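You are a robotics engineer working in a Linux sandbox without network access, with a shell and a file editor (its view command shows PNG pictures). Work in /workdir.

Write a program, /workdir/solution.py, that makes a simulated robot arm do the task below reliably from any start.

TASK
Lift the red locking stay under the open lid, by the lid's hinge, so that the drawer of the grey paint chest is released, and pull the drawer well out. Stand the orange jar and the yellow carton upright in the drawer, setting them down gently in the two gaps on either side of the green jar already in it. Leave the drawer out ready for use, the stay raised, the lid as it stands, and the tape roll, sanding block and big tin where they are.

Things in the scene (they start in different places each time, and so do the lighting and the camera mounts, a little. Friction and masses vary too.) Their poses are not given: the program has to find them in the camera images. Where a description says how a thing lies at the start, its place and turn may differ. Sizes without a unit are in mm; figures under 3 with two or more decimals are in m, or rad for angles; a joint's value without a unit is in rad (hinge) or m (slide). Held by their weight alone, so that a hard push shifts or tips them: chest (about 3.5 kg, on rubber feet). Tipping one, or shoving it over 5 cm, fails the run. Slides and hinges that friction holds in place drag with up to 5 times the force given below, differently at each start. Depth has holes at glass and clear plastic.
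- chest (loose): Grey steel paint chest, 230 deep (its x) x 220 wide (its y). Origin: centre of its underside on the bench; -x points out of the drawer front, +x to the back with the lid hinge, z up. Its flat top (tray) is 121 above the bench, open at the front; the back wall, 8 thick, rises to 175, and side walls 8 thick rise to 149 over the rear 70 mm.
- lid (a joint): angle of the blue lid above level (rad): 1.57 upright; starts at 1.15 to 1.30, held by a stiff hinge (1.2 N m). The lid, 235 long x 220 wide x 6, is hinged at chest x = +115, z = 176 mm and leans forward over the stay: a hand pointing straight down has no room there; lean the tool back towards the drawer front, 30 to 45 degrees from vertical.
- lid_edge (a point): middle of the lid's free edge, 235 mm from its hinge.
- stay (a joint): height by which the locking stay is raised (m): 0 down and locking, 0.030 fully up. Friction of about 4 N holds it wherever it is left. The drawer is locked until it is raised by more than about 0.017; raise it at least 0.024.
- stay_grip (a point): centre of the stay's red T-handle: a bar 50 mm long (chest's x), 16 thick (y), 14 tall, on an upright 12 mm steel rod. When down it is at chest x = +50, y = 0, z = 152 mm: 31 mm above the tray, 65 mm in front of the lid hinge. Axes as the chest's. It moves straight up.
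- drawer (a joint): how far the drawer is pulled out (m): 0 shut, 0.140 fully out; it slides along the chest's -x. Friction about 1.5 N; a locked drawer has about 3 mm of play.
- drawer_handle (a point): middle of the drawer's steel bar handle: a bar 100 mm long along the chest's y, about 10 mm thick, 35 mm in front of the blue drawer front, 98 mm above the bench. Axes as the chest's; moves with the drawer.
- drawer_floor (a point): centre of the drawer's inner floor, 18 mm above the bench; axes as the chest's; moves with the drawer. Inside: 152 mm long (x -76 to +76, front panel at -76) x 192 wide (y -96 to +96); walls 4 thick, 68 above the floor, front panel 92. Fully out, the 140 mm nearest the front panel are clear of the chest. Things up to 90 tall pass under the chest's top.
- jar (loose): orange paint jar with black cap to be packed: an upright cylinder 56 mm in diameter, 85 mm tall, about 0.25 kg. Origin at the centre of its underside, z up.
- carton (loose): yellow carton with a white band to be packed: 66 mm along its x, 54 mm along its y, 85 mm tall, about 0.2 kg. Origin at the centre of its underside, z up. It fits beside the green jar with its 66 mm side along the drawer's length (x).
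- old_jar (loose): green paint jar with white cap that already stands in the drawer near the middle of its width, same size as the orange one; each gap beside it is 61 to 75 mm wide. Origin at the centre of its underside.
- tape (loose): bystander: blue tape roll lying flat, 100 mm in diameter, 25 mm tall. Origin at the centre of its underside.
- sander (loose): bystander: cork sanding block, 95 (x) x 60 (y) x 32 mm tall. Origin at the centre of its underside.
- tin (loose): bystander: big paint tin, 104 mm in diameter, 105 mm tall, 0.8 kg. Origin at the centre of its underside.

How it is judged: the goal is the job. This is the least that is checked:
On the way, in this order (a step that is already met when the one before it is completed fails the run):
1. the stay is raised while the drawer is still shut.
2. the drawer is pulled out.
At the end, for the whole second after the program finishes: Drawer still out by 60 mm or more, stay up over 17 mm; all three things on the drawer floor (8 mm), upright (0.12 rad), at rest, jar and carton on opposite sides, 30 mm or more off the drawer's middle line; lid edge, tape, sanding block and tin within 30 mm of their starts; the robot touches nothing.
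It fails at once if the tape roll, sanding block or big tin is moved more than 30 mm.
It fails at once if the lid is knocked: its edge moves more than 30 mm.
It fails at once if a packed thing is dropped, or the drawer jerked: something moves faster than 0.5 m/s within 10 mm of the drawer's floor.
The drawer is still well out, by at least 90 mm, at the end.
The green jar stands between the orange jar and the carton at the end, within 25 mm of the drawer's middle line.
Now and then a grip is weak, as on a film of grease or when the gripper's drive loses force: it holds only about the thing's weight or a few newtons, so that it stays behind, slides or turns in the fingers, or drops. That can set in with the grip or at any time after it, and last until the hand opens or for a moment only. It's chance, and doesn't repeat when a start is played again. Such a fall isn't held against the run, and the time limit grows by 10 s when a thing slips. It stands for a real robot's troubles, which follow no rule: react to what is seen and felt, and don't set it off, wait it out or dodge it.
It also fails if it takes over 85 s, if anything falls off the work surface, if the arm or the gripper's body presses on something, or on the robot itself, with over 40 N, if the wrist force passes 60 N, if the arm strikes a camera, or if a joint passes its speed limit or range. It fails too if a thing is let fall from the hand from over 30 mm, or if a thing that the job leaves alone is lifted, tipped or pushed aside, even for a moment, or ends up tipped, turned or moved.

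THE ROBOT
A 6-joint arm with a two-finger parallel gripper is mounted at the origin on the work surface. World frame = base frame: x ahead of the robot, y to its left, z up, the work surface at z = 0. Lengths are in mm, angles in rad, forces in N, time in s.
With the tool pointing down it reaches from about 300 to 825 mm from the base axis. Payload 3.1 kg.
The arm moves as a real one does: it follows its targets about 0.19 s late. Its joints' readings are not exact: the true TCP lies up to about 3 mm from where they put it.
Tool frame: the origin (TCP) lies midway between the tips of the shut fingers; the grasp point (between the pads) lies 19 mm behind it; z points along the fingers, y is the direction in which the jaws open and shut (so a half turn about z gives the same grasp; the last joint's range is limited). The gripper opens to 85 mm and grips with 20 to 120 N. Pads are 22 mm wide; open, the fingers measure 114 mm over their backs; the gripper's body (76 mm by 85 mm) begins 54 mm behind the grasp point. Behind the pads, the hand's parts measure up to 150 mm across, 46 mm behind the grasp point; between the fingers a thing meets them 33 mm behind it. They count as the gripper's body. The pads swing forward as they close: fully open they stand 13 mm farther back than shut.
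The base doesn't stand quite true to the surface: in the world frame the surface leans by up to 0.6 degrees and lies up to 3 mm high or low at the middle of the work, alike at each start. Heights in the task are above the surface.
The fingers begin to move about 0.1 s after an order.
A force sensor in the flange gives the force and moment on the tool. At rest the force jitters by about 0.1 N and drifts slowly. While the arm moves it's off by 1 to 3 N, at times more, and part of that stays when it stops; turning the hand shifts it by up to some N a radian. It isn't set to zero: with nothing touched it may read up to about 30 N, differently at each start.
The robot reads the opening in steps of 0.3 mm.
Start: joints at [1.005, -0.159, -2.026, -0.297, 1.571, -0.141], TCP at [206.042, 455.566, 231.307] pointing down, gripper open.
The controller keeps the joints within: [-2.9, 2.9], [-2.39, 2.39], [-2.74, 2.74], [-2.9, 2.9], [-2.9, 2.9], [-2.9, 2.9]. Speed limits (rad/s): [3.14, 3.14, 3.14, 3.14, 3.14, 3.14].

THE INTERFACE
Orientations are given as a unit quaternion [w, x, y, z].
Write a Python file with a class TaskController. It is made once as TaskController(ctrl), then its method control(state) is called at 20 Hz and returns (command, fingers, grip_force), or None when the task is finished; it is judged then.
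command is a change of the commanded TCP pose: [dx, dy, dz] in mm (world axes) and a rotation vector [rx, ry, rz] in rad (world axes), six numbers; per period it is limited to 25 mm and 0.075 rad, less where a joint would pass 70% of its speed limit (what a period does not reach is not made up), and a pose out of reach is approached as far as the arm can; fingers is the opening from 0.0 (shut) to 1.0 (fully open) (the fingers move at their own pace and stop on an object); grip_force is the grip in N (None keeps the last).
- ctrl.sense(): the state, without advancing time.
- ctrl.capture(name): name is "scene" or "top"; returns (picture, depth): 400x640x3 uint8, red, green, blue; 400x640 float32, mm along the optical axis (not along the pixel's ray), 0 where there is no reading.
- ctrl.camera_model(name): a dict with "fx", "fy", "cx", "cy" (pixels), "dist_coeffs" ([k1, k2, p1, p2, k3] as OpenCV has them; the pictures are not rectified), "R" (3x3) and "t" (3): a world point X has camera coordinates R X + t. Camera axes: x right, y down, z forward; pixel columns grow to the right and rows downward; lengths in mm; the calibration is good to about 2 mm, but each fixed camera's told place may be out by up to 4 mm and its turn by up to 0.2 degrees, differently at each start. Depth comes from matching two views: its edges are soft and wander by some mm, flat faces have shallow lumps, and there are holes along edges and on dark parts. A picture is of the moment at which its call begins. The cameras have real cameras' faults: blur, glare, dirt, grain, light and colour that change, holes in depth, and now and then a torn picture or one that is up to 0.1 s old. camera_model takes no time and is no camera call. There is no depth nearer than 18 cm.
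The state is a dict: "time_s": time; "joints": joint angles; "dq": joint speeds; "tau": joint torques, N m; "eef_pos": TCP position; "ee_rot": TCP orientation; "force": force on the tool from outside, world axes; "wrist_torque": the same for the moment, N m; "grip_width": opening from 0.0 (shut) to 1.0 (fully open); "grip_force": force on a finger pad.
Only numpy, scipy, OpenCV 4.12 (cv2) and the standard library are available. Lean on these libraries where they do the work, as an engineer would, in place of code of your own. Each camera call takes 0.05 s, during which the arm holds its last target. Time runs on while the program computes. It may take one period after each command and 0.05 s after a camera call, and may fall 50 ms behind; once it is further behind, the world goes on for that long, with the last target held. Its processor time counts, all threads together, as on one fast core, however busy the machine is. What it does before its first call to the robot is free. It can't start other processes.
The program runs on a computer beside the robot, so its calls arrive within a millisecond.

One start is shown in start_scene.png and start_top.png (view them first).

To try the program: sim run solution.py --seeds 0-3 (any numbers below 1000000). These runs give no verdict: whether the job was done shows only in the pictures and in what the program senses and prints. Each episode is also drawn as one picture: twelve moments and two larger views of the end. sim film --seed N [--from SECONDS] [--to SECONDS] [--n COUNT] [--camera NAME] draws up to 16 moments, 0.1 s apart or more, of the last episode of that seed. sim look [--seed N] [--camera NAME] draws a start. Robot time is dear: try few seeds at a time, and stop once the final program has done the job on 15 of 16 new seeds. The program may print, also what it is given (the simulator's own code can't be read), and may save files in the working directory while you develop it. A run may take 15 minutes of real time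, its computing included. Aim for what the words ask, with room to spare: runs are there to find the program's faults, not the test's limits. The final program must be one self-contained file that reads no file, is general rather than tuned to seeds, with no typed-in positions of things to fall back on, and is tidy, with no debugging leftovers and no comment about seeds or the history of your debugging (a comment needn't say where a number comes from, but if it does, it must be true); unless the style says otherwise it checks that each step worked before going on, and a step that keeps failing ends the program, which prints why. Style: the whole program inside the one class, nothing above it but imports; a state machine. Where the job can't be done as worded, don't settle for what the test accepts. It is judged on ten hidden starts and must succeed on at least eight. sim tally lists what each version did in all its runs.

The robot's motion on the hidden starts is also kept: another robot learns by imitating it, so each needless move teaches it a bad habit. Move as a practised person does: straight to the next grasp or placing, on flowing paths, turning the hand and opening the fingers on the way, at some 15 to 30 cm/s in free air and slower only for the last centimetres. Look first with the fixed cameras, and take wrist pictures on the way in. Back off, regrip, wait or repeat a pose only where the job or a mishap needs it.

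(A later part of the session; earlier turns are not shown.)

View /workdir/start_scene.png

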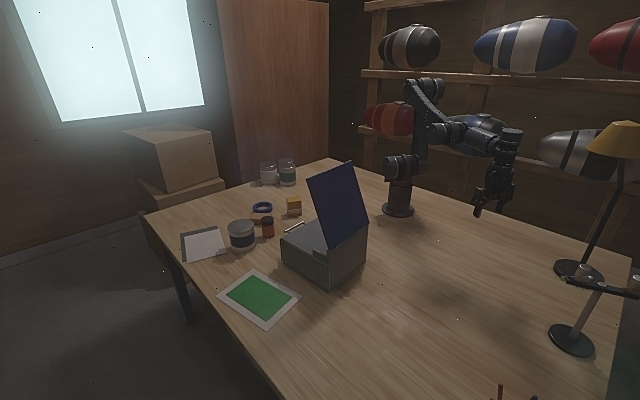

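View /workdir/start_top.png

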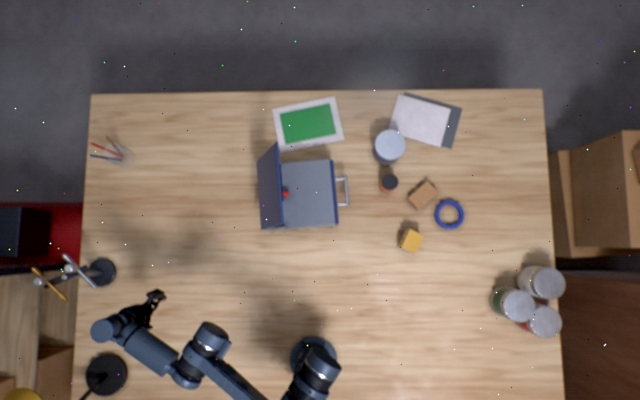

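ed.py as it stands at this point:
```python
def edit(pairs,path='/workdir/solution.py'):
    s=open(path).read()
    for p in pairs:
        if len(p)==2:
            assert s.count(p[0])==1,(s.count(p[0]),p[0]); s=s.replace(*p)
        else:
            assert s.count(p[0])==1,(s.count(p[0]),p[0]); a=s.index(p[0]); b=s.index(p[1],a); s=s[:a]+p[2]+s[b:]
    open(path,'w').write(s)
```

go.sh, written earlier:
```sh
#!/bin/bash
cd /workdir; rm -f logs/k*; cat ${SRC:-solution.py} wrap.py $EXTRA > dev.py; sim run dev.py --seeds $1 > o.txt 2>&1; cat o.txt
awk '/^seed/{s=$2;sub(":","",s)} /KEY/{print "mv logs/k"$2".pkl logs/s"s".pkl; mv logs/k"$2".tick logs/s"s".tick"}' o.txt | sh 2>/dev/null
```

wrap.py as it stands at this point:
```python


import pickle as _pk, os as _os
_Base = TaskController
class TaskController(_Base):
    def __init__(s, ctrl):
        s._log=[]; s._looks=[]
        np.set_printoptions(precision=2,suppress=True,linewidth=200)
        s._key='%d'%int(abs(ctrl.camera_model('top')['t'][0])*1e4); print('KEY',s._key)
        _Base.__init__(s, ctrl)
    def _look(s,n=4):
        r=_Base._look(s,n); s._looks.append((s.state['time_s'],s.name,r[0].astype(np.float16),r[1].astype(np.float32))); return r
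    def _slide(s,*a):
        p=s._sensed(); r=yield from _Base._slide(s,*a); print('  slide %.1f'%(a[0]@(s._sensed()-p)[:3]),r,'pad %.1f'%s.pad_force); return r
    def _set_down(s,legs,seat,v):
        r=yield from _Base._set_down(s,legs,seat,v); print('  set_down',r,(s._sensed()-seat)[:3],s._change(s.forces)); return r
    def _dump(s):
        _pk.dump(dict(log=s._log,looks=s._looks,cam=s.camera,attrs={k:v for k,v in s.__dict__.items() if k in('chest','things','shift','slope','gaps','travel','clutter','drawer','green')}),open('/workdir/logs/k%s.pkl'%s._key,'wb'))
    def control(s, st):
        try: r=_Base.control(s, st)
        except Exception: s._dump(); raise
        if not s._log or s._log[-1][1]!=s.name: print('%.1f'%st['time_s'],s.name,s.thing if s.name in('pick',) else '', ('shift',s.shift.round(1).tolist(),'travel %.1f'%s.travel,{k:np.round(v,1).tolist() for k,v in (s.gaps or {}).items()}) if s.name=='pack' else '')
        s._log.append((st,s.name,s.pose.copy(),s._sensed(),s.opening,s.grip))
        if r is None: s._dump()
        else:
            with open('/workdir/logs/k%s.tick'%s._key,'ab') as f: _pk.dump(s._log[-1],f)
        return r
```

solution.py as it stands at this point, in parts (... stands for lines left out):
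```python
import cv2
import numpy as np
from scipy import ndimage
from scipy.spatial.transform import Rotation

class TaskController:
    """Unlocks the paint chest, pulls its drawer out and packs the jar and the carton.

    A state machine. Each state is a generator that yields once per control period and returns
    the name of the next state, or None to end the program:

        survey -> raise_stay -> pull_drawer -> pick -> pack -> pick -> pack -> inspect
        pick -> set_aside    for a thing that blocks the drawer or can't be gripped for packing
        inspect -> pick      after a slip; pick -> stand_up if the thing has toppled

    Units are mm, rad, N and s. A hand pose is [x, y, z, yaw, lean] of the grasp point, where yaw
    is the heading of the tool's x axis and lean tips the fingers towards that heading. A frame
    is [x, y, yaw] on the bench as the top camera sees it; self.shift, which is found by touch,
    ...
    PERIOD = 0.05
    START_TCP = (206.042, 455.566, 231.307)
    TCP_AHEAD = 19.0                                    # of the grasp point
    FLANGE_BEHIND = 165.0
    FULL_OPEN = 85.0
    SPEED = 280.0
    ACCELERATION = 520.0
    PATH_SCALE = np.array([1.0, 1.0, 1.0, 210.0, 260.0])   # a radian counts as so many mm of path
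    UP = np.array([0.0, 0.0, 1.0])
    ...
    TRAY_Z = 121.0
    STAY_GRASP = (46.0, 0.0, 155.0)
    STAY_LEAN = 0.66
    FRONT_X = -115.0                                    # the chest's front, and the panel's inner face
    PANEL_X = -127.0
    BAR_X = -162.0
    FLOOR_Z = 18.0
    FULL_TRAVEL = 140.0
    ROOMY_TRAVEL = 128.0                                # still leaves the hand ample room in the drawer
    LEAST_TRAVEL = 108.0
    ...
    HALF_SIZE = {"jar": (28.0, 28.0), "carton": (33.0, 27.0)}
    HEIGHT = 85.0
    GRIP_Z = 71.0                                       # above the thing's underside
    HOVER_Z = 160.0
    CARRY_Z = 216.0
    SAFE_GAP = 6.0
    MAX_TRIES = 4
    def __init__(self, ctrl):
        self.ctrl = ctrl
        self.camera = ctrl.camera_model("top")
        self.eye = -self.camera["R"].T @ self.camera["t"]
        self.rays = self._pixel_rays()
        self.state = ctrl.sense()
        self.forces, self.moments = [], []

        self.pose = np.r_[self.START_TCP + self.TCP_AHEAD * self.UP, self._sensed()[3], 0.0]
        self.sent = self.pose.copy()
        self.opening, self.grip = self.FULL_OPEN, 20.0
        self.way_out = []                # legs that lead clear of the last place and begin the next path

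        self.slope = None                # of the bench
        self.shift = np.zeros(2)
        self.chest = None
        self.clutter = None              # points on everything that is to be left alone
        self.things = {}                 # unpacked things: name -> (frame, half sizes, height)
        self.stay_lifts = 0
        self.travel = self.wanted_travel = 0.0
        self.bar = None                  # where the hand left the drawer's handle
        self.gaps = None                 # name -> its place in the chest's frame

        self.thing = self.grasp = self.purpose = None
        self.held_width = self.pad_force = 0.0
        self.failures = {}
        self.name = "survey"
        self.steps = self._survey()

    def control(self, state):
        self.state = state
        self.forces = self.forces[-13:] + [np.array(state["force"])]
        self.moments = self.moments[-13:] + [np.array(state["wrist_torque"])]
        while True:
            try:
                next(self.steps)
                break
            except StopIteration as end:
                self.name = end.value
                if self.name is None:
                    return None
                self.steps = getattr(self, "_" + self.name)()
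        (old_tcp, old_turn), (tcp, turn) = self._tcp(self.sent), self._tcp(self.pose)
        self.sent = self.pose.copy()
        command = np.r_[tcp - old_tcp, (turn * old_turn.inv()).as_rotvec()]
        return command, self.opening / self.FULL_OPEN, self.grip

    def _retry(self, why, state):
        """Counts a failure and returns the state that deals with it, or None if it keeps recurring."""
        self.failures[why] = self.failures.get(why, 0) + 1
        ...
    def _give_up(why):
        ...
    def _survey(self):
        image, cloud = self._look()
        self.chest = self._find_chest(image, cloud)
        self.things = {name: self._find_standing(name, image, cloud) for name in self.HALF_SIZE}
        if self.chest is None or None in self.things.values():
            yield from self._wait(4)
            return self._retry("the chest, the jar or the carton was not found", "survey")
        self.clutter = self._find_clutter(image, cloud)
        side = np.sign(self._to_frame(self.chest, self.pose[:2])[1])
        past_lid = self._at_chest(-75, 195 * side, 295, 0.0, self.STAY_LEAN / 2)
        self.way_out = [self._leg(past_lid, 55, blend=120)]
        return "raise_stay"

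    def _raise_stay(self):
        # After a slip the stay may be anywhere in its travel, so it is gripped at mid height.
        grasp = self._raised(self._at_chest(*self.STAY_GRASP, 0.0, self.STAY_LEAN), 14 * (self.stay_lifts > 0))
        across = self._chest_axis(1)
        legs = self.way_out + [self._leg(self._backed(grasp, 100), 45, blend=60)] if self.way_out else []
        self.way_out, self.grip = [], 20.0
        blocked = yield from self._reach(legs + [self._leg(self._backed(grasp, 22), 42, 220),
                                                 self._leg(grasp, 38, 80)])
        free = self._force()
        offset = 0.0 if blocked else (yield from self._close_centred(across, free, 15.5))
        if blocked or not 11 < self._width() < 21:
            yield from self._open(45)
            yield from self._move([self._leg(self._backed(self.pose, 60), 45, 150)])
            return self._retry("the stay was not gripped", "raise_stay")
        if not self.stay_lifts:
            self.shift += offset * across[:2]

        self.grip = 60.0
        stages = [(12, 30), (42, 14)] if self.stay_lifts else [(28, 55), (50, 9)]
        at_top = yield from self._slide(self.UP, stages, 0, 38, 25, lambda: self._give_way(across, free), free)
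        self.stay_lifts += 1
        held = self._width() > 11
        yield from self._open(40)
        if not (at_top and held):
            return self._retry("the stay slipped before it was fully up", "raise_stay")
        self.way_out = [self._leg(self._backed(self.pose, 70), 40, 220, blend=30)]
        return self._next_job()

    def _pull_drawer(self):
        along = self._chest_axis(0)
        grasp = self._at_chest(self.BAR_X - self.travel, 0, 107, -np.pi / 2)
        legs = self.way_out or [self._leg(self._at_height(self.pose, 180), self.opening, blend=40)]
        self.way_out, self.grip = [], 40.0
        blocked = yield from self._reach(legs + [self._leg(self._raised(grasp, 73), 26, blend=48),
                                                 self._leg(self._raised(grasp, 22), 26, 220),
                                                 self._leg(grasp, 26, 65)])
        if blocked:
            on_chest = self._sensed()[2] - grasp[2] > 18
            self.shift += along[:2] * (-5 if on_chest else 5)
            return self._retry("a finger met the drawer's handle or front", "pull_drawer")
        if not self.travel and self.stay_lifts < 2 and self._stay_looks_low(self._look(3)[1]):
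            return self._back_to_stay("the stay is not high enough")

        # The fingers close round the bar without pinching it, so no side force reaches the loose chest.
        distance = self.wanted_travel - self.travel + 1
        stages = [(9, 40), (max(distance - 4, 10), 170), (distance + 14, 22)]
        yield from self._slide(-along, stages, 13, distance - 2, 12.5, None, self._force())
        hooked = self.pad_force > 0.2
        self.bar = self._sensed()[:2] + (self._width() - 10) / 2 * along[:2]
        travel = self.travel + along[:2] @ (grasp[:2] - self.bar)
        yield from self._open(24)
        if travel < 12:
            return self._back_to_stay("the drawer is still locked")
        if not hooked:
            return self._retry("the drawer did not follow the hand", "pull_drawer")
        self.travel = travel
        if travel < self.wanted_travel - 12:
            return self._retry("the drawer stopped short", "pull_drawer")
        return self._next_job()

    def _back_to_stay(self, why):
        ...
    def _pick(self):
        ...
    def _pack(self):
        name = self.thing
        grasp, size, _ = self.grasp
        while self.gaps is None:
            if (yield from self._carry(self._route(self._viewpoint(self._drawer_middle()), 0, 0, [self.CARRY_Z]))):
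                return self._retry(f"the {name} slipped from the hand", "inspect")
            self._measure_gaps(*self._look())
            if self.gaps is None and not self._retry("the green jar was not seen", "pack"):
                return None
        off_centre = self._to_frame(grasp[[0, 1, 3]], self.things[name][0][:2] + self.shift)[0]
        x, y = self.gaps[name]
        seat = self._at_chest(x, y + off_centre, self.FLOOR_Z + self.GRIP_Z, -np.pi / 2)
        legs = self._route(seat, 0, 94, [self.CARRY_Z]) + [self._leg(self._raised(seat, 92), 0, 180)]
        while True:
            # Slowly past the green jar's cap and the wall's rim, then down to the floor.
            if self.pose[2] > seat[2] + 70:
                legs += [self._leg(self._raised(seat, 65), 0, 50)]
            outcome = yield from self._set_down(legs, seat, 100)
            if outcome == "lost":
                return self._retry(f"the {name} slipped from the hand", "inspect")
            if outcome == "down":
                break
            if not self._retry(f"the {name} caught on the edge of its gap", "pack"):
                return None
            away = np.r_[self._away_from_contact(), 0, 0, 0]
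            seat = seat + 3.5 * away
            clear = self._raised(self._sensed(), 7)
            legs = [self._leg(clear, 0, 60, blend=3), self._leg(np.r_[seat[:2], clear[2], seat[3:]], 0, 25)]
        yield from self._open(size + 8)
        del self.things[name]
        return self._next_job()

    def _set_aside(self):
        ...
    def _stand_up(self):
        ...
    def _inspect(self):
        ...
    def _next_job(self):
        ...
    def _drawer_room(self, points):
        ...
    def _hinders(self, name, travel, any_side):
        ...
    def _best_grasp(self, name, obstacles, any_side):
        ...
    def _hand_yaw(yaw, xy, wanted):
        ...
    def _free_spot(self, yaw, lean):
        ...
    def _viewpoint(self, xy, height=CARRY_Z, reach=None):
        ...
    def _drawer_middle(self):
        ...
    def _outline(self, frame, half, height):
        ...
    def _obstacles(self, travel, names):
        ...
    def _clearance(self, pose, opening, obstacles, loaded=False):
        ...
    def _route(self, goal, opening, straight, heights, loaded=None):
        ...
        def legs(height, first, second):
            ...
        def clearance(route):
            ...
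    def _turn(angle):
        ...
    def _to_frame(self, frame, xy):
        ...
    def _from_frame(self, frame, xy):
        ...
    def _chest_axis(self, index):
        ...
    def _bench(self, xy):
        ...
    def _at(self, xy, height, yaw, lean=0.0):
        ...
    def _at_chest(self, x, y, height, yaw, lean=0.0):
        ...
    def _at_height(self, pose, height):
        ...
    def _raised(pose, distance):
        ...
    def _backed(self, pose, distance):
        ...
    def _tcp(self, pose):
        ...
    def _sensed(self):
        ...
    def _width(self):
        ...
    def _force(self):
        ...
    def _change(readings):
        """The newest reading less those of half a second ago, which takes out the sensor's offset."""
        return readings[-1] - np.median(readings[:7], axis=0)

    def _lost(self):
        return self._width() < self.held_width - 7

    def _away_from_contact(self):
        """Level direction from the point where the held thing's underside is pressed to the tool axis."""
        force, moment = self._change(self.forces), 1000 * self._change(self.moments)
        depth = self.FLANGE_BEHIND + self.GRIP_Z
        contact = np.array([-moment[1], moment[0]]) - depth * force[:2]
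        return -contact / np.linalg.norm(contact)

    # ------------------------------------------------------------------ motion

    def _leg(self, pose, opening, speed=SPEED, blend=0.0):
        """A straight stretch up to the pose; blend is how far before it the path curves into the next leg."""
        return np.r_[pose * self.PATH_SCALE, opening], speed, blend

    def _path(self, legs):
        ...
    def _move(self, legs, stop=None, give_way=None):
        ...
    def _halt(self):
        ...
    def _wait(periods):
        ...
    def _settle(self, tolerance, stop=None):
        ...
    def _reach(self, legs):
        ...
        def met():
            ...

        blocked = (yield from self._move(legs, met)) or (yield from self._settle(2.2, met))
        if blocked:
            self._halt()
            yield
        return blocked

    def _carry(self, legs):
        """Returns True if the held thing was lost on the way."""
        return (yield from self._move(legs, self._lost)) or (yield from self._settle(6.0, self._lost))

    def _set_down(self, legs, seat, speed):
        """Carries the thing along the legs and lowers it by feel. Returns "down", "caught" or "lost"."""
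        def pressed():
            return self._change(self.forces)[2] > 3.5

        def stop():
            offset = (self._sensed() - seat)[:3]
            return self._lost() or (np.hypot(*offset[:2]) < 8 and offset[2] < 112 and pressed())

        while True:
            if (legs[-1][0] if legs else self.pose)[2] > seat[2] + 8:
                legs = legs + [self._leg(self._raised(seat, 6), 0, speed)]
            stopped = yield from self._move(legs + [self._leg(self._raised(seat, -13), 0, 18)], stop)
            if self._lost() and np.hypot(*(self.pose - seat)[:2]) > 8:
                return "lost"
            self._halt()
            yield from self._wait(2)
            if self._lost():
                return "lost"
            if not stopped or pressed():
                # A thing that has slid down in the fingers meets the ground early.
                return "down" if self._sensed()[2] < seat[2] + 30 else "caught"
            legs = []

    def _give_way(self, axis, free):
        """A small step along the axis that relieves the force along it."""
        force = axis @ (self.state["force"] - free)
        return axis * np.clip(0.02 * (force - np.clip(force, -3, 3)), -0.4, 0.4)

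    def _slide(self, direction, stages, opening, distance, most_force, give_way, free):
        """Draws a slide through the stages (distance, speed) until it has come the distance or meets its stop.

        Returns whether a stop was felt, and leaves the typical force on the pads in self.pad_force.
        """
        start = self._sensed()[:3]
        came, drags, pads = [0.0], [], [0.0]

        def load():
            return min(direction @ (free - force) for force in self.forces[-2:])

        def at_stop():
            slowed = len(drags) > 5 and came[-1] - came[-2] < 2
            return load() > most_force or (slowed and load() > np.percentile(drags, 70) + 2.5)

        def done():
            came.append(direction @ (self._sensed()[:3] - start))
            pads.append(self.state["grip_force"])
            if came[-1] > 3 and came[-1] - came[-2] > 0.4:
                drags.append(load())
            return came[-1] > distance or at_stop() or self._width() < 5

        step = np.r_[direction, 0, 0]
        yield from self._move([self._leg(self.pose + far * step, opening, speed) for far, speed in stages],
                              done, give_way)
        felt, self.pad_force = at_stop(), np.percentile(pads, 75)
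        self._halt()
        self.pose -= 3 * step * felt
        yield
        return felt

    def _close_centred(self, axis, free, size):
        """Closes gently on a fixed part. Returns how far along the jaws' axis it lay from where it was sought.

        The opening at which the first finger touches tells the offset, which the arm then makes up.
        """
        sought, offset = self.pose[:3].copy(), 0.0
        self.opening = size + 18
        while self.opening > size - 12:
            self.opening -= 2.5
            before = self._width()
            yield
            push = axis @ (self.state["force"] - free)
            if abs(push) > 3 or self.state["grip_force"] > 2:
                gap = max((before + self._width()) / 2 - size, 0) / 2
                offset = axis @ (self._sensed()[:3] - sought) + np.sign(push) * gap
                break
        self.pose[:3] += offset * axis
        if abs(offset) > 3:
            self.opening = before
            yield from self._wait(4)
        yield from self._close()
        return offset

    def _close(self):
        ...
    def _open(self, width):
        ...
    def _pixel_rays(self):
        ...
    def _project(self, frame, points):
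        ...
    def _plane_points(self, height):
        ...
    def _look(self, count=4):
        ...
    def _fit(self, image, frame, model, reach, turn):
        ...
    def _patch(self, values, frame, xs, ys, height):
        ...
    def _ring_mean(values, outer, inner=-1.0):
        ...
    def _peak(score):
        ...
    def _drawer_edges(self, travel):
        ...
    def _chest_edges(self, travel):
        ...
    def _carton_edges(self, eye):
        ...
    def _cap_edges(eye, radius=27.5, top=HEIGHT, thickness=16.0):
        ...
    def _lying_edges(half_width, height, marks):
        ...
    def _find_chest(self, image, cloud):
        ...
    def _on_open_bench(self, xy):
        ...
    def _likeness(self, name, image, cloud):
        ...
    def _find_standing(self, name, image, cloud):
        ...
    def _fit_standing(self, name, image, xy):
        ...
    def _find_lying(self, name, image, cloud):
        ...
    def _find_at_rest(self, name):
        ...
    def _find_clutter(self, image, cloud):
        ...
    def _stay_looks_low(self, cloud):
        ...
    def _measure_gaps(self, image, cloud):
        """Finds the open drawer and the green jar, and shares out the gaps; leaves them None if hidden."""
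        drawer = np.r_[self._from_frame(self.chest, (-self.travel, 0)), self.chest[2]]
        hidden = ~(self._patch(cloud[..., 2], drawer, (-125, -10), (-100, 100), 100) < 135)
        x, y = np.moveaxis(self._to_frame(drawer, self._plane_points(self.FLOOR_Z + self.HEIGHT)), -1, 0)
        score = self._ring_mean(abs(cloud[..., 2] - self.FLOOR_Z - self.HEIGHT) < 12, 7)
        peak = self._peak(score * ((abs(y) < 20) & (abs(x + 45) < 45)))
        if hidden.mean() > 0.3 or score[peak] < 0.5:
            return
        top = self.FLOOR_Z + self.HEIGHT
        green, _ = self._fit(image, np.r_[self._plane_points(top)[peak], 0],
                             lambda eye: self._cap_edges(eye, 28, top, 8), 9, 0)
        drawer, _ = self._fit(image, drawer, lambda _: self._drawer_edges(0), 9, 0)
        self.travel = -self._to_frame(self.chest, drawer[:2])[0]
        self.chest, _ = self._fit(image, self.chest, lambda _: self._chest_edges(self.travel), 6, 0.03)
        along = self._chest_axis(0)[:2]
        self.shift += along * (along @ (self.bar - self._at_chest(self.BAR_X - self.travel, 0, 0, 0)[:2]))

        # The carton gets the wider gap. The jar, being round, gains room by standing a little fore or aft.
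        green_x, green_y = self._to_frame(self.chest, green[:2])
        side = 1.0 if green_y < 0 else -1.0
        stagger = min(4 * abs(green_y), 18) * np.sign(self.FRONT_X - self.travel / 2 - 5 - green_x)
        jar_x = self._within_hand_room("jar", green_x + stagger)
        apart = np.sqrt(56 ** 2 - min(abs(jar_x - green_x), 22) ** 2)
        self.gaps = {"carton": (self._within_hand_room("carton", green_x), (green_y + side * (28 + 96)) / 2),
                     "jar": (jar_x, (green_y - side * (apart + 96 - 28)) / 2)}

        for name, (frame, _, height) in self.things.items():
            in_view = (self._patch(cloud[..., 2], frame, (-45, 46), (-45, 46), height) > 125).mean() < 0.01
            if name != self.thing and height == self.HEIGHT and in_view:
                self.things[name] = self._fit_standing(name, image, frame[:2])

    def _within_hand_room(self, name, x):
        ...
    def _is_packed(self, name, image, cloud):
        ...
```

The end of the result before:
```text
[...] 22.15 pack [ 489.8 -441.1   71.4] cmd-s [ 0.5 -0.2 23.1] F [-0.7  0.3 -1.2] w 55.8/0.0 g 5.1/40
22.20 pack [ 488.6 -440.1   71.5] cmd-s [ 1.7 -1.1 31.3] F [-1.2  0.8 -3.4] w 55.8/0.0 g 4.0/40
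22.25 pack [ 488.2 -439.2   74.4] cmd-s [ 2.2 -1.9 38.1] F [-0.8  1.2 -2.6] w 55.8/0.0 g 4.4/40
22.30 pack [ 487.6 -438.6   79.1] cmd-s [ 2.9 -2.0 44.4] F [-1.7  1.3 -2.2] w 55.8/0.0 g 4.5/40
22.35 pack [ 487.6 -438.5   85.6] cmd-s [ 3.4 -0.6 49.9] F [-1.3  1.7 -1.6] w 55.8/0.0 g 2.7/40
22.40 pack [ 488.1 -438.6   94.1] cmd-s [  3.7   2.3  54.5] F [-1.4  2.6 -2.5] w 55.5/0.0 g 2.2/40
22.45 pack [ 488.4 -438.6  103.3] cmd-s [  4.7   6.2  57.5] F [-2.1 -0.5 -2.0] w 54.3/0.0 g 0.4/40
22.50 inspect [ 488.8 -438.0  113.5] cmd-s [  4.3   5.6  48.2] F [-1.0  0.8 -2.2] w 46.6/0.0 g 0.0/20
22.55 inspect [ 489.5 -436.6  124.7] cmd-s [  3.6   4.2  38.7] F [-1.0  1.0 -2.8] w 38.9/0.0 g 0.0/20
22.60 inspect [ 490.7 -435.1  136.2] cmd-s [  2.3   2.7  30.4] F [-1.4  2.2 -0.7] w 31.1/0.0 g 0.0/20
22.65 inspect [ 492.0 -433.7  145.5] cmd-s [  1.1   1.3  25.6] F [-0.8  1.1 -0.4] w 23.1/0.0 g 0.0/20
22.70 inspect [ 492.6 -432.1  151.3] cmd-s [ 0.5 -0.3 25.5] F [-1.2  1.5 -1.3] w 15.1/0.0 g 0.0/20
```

```bash
cd /workdir; python3 - <<'E'
from ed import edit
edit([
("        self.grip = 60.0\n        stages = [(12, 30)","        self.way_out = [self._leg(self._backed(self.pose, 70)",'''        def high_enough(came, drags, pads):
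            # A dip in the load or the grip means the fingers slid: then only the end stop tells the height.
            return (came > 26.5 and not self.stay_lifts and min(pads[-len(drags):]) > self.grip / 2
                    and np.percentile(drags, 10) > max(0.6 * np.percentile(drags, 90), 2.5))

        self.grip = 60.0
        stages = [(12, 30), (42, 14)] if self.stay_lifts else [(28, 55), (54, 12)]
        raised, _ = yield from self._slide(self.UP, stages, 0, high_enough, 25, free, across)
        self.stay_lifts += 1
        held = self._width() > 11
        yield from self._open(40)
        if not (raised and held):
            return self._retry("the stay slipped before it was fully up", "raise_stay")
'''),
("        yield from self._slide(-along, stages, 13, distance - 2, 12.5, None, self._force())\n        hooked = self.pad_force > 0.2\n",
 "        _, pads = yield from self._slide(-along, stages, 13, lambda came, *_: came > distance - 2, 12.5, self._force())\n        hooked = np.percentile(pads, 75) > 0.2\n"),
("    def _slide(self,","    def _close_centred",'''    def _slide(self, direction, stages, opening, far_enough, most_force, free, soft_axis=None):
        """Draws a slide through the stages (distance, speed) until far_enough(came, drags, pads) or a stop is felt.

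        Returns whether one of these ended it, and the forces read on the pads.
        """
        start = self._sensed()[:3]
        came, drags, pads = [0.0], [], [0.0]

        def done():
            came.append(direction @ (self._sensed()[:3] - start))
            pads.append(self.state["grip_force"])
            load = min(direction @ (free - force) for force in self.forces[-2:])
            step = came[-1] - came[-2]
            if came[-1] > 3 and step > 0.3:
                drags.append(load)
            if load > most_force or self._width() < 5:
                return True
            return len(drags) > 5 and (far_enough(came[-1], drags, pads)
                                       or (step < 2 and load > np.percentile(drags, 70) + 2.5))

        legs = [self._leg(self.pose + np.r_[far * direction, 0, 0], opening, speed) for far, speed in stages]
        ended = yield from self._move(legs, done, None if soft_axis is None else lambda: self._give_way(soft_axis, free))
        self._halt()
        yield
        return ended, pads

'''),
("self.held_width = self.pad_force = 0.0","self.held_width = 0.0"),
("        legs = self._route(seat, 0, 94, [self.CARRY_Z]) + [self._leg(self._raised(seat, 92), 0, 180)]\n",
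'''        # The hand coasts on a little through the base joint's play, so the swing aims short.
        swing = np.arctan2(seat[1], seat[0]) - np.arctan2(self.pose[1], self.pose[0])
        short = np.r_[self._turn(-0.007 * np.sign(swing)) @ seat[:2], seat[2:]]
        legs = self._route(short, 0, 94, [self.CARRY_Z]) + [self._leg(self._raised(short, 92), 0, 180)]
'''),
("self.travel = -self._to_frame(self.chest, drawer[:2])[0]","self.travel = min(-self._to_frame(self.chest, drawer[:2])[0], self.FULL_TRAVEL)"),
])
edit([("%(a[0]@(s._sensed()-p)[:3]),r,'pad %.1f'%s.pad_force)","%(a[0]@(s._sensed()-p)[:3]),r[0],'pad %.1f'%np.percentile(r[1],75))")],'/workdir/wrap.py')
E
cat > injA.py <<'E'

_W=TaskController
class TaskController(_W):
    # injected: gaps wrong by 8 mm; stay grip opened briefly
    n=0
    def _measure_gaps(s,*a):
        _W._measure_gaps(s,*a); sg=1 if int(s._key)%2 else -1
        s.gaps={k:(x,y+sg*(8 if k=='jar' else -10)*np.sign(y)) for k,(x,y) in s.gaps.items()}; print('INJ outward for jar' if sg>0 else 'INJ inward for jar')
    def _away_from_contact(s):
        r=_W._away_from_contact(s); print('  away (chest frame)',r@s._turn(s.chest[2]),'gap y',s.gaps[s.thing][1]); return r
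    def control(s,st):
        r=_W.control(s,st)
        if r is not None and s.name=='raise_stay' and s.grip==60 and not s.stay_lifts and s._sensed()[2]>163 and s.n<(6 if int(s._key)%2 else 14):
            s.n+=1; r=(r[0],17.5/85,r[2])
        return r
E
EXTRA=injA.py ./go.sh 3,4,5; python3 ev.py 3 4 5
```

```text
seed 3: ran (32.08 s, 0.23 s of it while the program computed)
  peaks (forces smoothed over 0.04 s; joint_speed as a share of its limit): {'wrist_N': 23.79, 'joint_speed': 0.44}
  printed:
    KEY 510069
    0.0 raise_stay  
      slide 43.1 True pad 60.5
    7.1 pull_drawer  
      slide 139.3 True pad 3.8
    12.4 pick jar 
    INJ outward for jar
    15.4 pack  ('shift', [2.5, 1.9], 'travel 140.0', {'carton': [-193.0, 51.5], 'jar': [-193.0, -70.5]})
      set_down caught [ 4.56 -3.19 69.34] [-3.86 -1.19 22.65]
    At 18.2 s the jar caught on the edge of its gap; trying again.
      away (chest frame) [-0.85  0.53] gap y -70.45936943925541
      set_down caught [ 6.15 -0.17 69.36] [-3.15 -1.3  21.15]
    At 18.3 s the jar caught on the edge of its gap; trying again.
      away (chest frame) [-0.69  0.72] gap y -70.45936943925541
      set_down down [ 0.78 -0.21  2.16] [-14.19   0.54  15.39]
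    20.3 pick carton 
    23.8 pack  ('shift', [2.5, 1.9], 'travel 140.0', {'carton': [-193.0, 51.5], 'jar': [-193.0, -70.5]})
      set_down caught [ 3.49  1.97 85.88] [-6.93  0.37 25.25]
    At 26.4 s the carton caught on the edge of its gap; trying again.
      away (chest frame) [0.02 1.  ] gap y 51.45592642320075
      set_down caught [ 6.    2.52 85.9 ] [-0.51 -1.16 17.18]
    At 26.5 s the carton caught on the edge of its gap; trying again.
      away (chest frame) [0.21 0.98] gap y 51.45592642320075
      set_down down [ 1.21 -0.03  1.6 ] [-2.34  0.12  8.02]
    29.0 inspect  
    Done: the jar and the carton stand in the drawer.
    30.6 None  
seed 4: ran (34.46 s, 0.21 s of it while the program computed)
  peaks (forces smoothed over 0.04 s; joint_speed as a share of its limit): {'wrist_N': 25.61, 'joint_speed': 0.3}
  printed:
    KEY 354949
    0.0 raise_stay  
      slide 44.2 True pad 60.9
    6.7 pull_drawer  
      slide 140.5 True pad 3.3
    11.9 pick carton 
    INJ outward for jar
    15.7 pack  ('shift', [1.9, -0.6], 'travel 139.5', {'carton': [-186.0, 51.1], 'jar': [-190.8, -70.7]})
      set_down caught [ 5.72  1.8  83.48] [-5.96 -0.65 27.62]
    At 19.2 s the carton caught on the edge of its gap; trying again.
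      away (chest frame) [0.32 0.95] gap y 51.09011122219281
      set_down caught [ 6.89  0.79 83.92] [ 0.91 -0.59 10.79]
    At 19.4 s the carton caught on the edge of its gap; trying again.
      away (chest frame) [0.2  0.98] gap y 51.09011122219281
      set_down down [ 1.52  0.11 -0.61] [-3.75 -0.89 13.47]
    22.0 pick jar 
    25.9 pack  ('shift', [1.9, -0.6], 'travel 139.5', {'carton': [-186.0, 51.1], 'jar': [-190.8, -70.7]})
      set_down caught [ 4.77 -0.66 66.8 ] [-5.53  0.15 24.18]
    At 29.0 s the jar caught on the edge of its gap; trying again.
      away (chest frame) [0.1  0.99] gap y -70.67233893250946
      set_down caught [ 6.31 -1.24 66.94] [ 2.29  0.64 11.77]
    At 29.2 s the jar caught on the edge of its gap; trying again.
      away (chest frame) [0.18 0.98] gap y -70.67233893250946
      set_down down [ 1.45  0.04 -0.27] [-3.08 -1.01  9.91]
    31.3 inspect  
    Done: the jar and the carton stand in the drawer.
    33.0 None  
seed 5: ran (37.02 s, 0.22 s of it while the program computed)
  peaks (forces smoothed over 0.04 s; joint_speed as a share of its limit): {'wrist_N': 19.9, 'joint_speed': 0.34}
  printed:
    KEY 479990
    0.0 raise_stay  
      slide 36.2 True pad 59.2
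    5.7 pull_drawer  
    At 8.7 s the stay is not high enough; trying again.
    8.7 raise_stay  
      slide 12.3 True pad 61.3
    13.7 pull_drawer  
      slide 140.0 True pad 2.2
    18.6 pick jar 
    INJ inward for jar
    21.9 pack  ('shift', [-1.1, -0.0], 'travel 140.0', {'carton': [-193.0, 71.0], 'jar': [-191.4, -54.7]})
      set_down down [1.26 0.07 0.48] [-3.4  -0.63  8.75]
    26.1 pick carton 
    29.4 pack  ('shift', [-1.1, -0.0], 'travel 140.0', {'carton': [-193.0, 71.0], 'jar': [-191.4, -54.7]})
      set_down down [ 3.06 -2.31  0.99] [-10.4   -2.2   15.57]
    33.9 inspect  
    Done: the jar and the carton stand in the drawer.
    35.5 None  
seed 3 drawn, picture: /workdir/pics/film_45_3.png
seed 4 drawn, picture: /workdir/pics/film_45_4.png
seed 5 drawn, picture: /workdir/pics/film_45_5.png
3 run
3: chest moved [-2.4 -0.8  0.2] err jar [-7.7  1.2] carton [ 0.3  6.9] -2.3deg green [-197.6   -2.3] moved [-0.6 -1.5] gaps jar -1.2/11.0 carton 10.7/5.6 stay 178(85) q3 -2.35 q6 1.96 F rais 23 pull 15 pick 3 pack 23 pick 3 pack 27 insp 2 
4: chest moved [-0.8  0.0  0.2] err jar [ 2.0  3.2] carton [ 1.5  3.1] -1.3deg green [-182.4   -1.5] moved [ 0.3 -0.5] gaps jar 0.5/10.3 carton 14.8/0.7 stay 173(94) q3 -2.38 q6 1.08 F rais 19 pull 13 pick 2 pack 31 pick 6 pack 26 insp 2 
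5: chest moved [ 0.0  0.0  0.0] err jar [-1.2 -4.0] carton [-2.7 -5.1] 0.0deg green [-198.6   -1.9] moved [ 0.3  0.0] gaps jar 9.3/1.1 carton 3.1/12.9 stay 175(75) q3 -2.35 q6 1.23 F rais 13 pull 4 rais 21 pull 13 pick 4 pack 10 pick 10 pack 19 insp 2
```

```bash
cd /workdir; python3 - <<'E'
from ed import edit
edit([
("        while True:\n            # Slowly past","        yield from self._open(size + 8)",'''        while True:
            # Slowly past the green jar's cap and the wall's rim, then down to the floor.
            if legs or self.pose[2] > seat[2] + 70:
                legs.append(self._leg(self._raised(seat, 65), 0, 55))
            outcome = yield from self._set_down(legs, seat, 110)
            if outcome == "lost":
                return self._retry(f"the {name} slipped from the hand", "inspect")
            if outcome == "down":
                break
            if not self._retry(f"the {name} caught on the edge of its gap", "pack"):
                return None
            across = self._chest_axis(1)
            seat[:3] -= 4 * across * np.sign(across[:2] @ self._contact_side())
            clear = self._raised(self.pose, 8)
            yield from self._carry([self._leg(clear, 0, 80, blend=3), self._leg(np.r_[seat[:2], clear[2:]], 0, 40)], 1.5)
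            self.forces, self.moments, legs = self.forces[-1:], self.moments[-1:], []
'''),
("    def _away_from_contact(self):","    # ------------------------------------------------------------------ motion",'''    def _contact_side(self):
        """A level vector from the tool axis towards where the held thing's underside is being pressed up."""
        force, moment = self._change(self.forces), 1000 * self._change(self.moments)
        return np.array([-moment[1], moment[0]]) - (self.FLANGE_BEHIND + self.GRIP_Z) * force[:2]

'''),
("    def _carry(self, legs):","    def _set_down",'''    def _carry(self, legs, tolerance=6.0):
        """Returns True if the held thing was lost on the way."""
        return (yield from self._move(legs, self._lost)) or (yield from self._settle(tolerance, self._lost))

'''),
])
E
sed -i 's/_away_from_contact/_contact_side/g' injA.py
cat > injB.py <<'E'

_W=TaskController
class TaskController(_W):
    # injected: the first carried thing is let go in mid carry
    n=0; p0=None
    def control(s,st):
        r=_W.control(s,st)
        if r is not None and s.name=='pack' and s.n<4:
            if s.p0 is None: s.p0=s._sensed()
            if np.hypot(*(s._sensed()-s.p0)[:2])>35:
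                s.n+=1; r=(r[0],1.0,r[2])
                if s.n==1: print('INJ drop at',s._sensed())
        return r
    def _next_job(s):
        r=_W._next_job(s)
        if s.n: print('   things',s.things,'->',r,s.purpose,s.grasp)
        return r
E
EXTRA=injB.py ./go.sh 3,7
```

```text
seed 3: ran (51.43 s, 0.42 s of it while the program computed)
  peaks (forces smoothed over 0.04 s; joint_speed as a share of its limit): {'wrist_N': 18.88, 'joint_speed': 0.46}
  printed:
    KEY 510069
    0.0 raise_stay  
      slide 27.8 True pad 60.6
    6.1 pull_drawer  
      slide 139.6 True pad 3.9
    11.4 pick jar 
    14.4 pack  ('shift', [2.6, 1.7], 'travel 140.0', {'carton': [-193.0, 61.3], 'jar': [-191.6, -62.6]})
    INJ drop at [ 555.99 -297.76  194.      0.04   -0.01]
      set_down lost [ -20.37 -153.84  127.59] [ 0.21 -0.8  -0.33]
    At 16.0 s the jar slipped from the hand; trying again.
    16.0 inspect  
       things {'jar': (array([ 551.41, -339.77,    4.51]), (42.5, 28.0), 56.0), 'carton': (array([ 500.75, -201.54,   -0.12]), (33.0, 27.0), 85.0)} -> pick stand_up (array([ 548.66, -364.5 ,   36.7 ,    1.37,    0.92]), 56.0, 78.0)
    19.6 pick jar 
    23.2 stand_up  
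      set_down down [ 0.77 -0.04 -1.58] [-1.79  3.33  9.95]
    26.9 inspect  
       things {'jar': (array([ 527.76, -360.41,    0.  ]), (28.0, 28.0), 85.0), 'carton': (array([ 500.75, -201.54,   -0.12]), (33.0, 27.0), 85.0)} -> pick pack (array([ 530.31, -358.66,   73.67,    0.04,    0.  ]), 56.0, 78.0)
    28.8 pick jar 
    31.9 pack  ('shift', [2.6, 1.7], 'travel 140.0', {'carton': [-193.0, 61.3], 'jar': [-191.6, -62.6]})
      set_down down [ 1.17 -0.07  5.23] [-2.58  0.23  8.17]
       things {'carton': (array([ 500.75, -201.54,   -0.12]), (33.0, 27.0), 85.0)} -> pick pack (array([ 503.3 , -199.79,   72.5 ,    1.45,    0.  ]), 66.0, 85.0)
    35.9 pick carton 
    39.4 pack  ('shift', [2.6, 1.7], 'travel 140.0', {'carton': [-193.0, 61.3], 'jar': [-191.6, -62.6]})
      set_down lost [  25.99 -202.05   26.  ] [-0.33  0.33 -1.83]
    At 40.0 s the carton slipped from the hand; trying again.
    40.0 inspect  
       things {'carton': (array([ 496.08, -199.75,   -0.12]), (33.0, 27.0), 85.0)} -> pick pack (array([ 498.63, -198.01,   72.49,    1.45,    0.  ]), 66.0, 85.0)
    41.5 pick carton 
    44.1 pack  ('shift', [2.6, 1.7], 'travel 140.0', {'carton': [-193.0, 61.3], 'jar': [-191.6, -62.6]})
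      set_down down [ 1.54 -0.12  1.3 ] [-3.27 -0.01 10.49]
       things {} -> inspect pack (array([ 499.03, -198.18,   73.05,    1.45,   -0.  ]), 66.0, 85.0)
    48.3 inspect  
    Done: the jar and the carton stand in the drawer.
    49.9 None  
seed 7: ran (49.48 s, 0.53 s of it while the program computed)
  peaks (forces smoothed over 0.04 s; joint_speed as a share of its limit): {'wrist_N': 19.66, 'joint_speed': 0.44}
  printed:
    KEY 348320
    0.0 raise_stay  
      slide 28.3 True pad 60.4
    5.6 pull_drawer  
      slide 139.4 True pad 1.4
    10.6 pick carton 
    14.2 pack  ('shift', [3.2, 2.4], 'travel 140.0', {'carton': [-190.3, -59.6], 'jar': [-181.0, 64.0]})
      set_down lost [  19.36 -488.24   27.42] [ 0.21  0.97 -1.27]
    At 14.8 s the carton slipped from the hand; trying again.
    14.8 inspect  
    16.5 pick carton 
    19.0 pack  ('shift', [3.2, 2.4], 'travel 140.0', {'carton': [-190.3, -59.6], 'jar': [-181.0, 64.0]})
    INJ drop at [ 541.31 -398.03  199.39   -0.69    0.  ]
      set_down lost [  13.29 -311.93  128.79] [-0.13  0.2   0.49]
    At 20.6 s the carton slipped from the hand; trying again.
    20.6 inspect  
       things {'jar': (array([ 406.96, -183.77,    0.  ]), (28.0, 28.0), 85.0), 'carton': (array([ 518.77, -390.79,    3.65]), (42.5, 27.0), 66.0)} -> pick stand_up (array([ 498.38, -401.44,   40.97,    0.51,    0.62]), 54.0, 76.0)
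    22.4 pick carton 
    25.3 stand_up  
      set_down down [ 1.04  0.07 -8.36] [-1.03  1.37  6.18]
    29.2 inspect  
       things {'jar': (array([ 406.96, -183.77,    0.  ]), (28.0, 28.0), 85.0), 'carton': (array([ 492.07, -405.12,    0.52]), (33.0, 27.0), 85.0)} -> pick pack (array([ 495.31, -402.7 ,   72.97,   -1.05,    0.  ]), 66.0, 85.0)
    31.3 pick carton 
    34.5 pack  ('shift', [3.2, 2.4], 'travel 140.0', {'carton': [-190.3, -59.6], 'jar': [-181.0, 64.0]})
      set_down down [ 1.85 -0.51  0.99] [-1.78  1.08 11.16]
       things {'jar': (array([ 406.96, -183.77,    0.  ]), (28.0, 28.0), 85.0)} -> pick pack (array([ 410.2 , -181.35,   71.7 ,   -0.11,    0.  ]), 56.0, 78.0)
    39.3 pick jar 
    42.4 pack  ('shift', [3.2, 2.4], 'travel 140.0', {'carton': [-190.3, -59.6], 'jar': [-181.0, 64.0]})
      set_down down [1.37 0.15 0.81] [-2.2  -0.24  9.87]
       things {} -> inspect pack (array([ 410.5 , -181.79,   72.3 ,   -0.11,    0.  ]), 56.0, 78.0)
    46.3 inspect  
    Done: the jar and the carton stand in the drawer.
    47.9 None  
seed 3 drawn, picture: /workdir/pics/film_47_3.png
seed 7 drawn, picture: /workdir/pics/film_47_7.png
2 run
```

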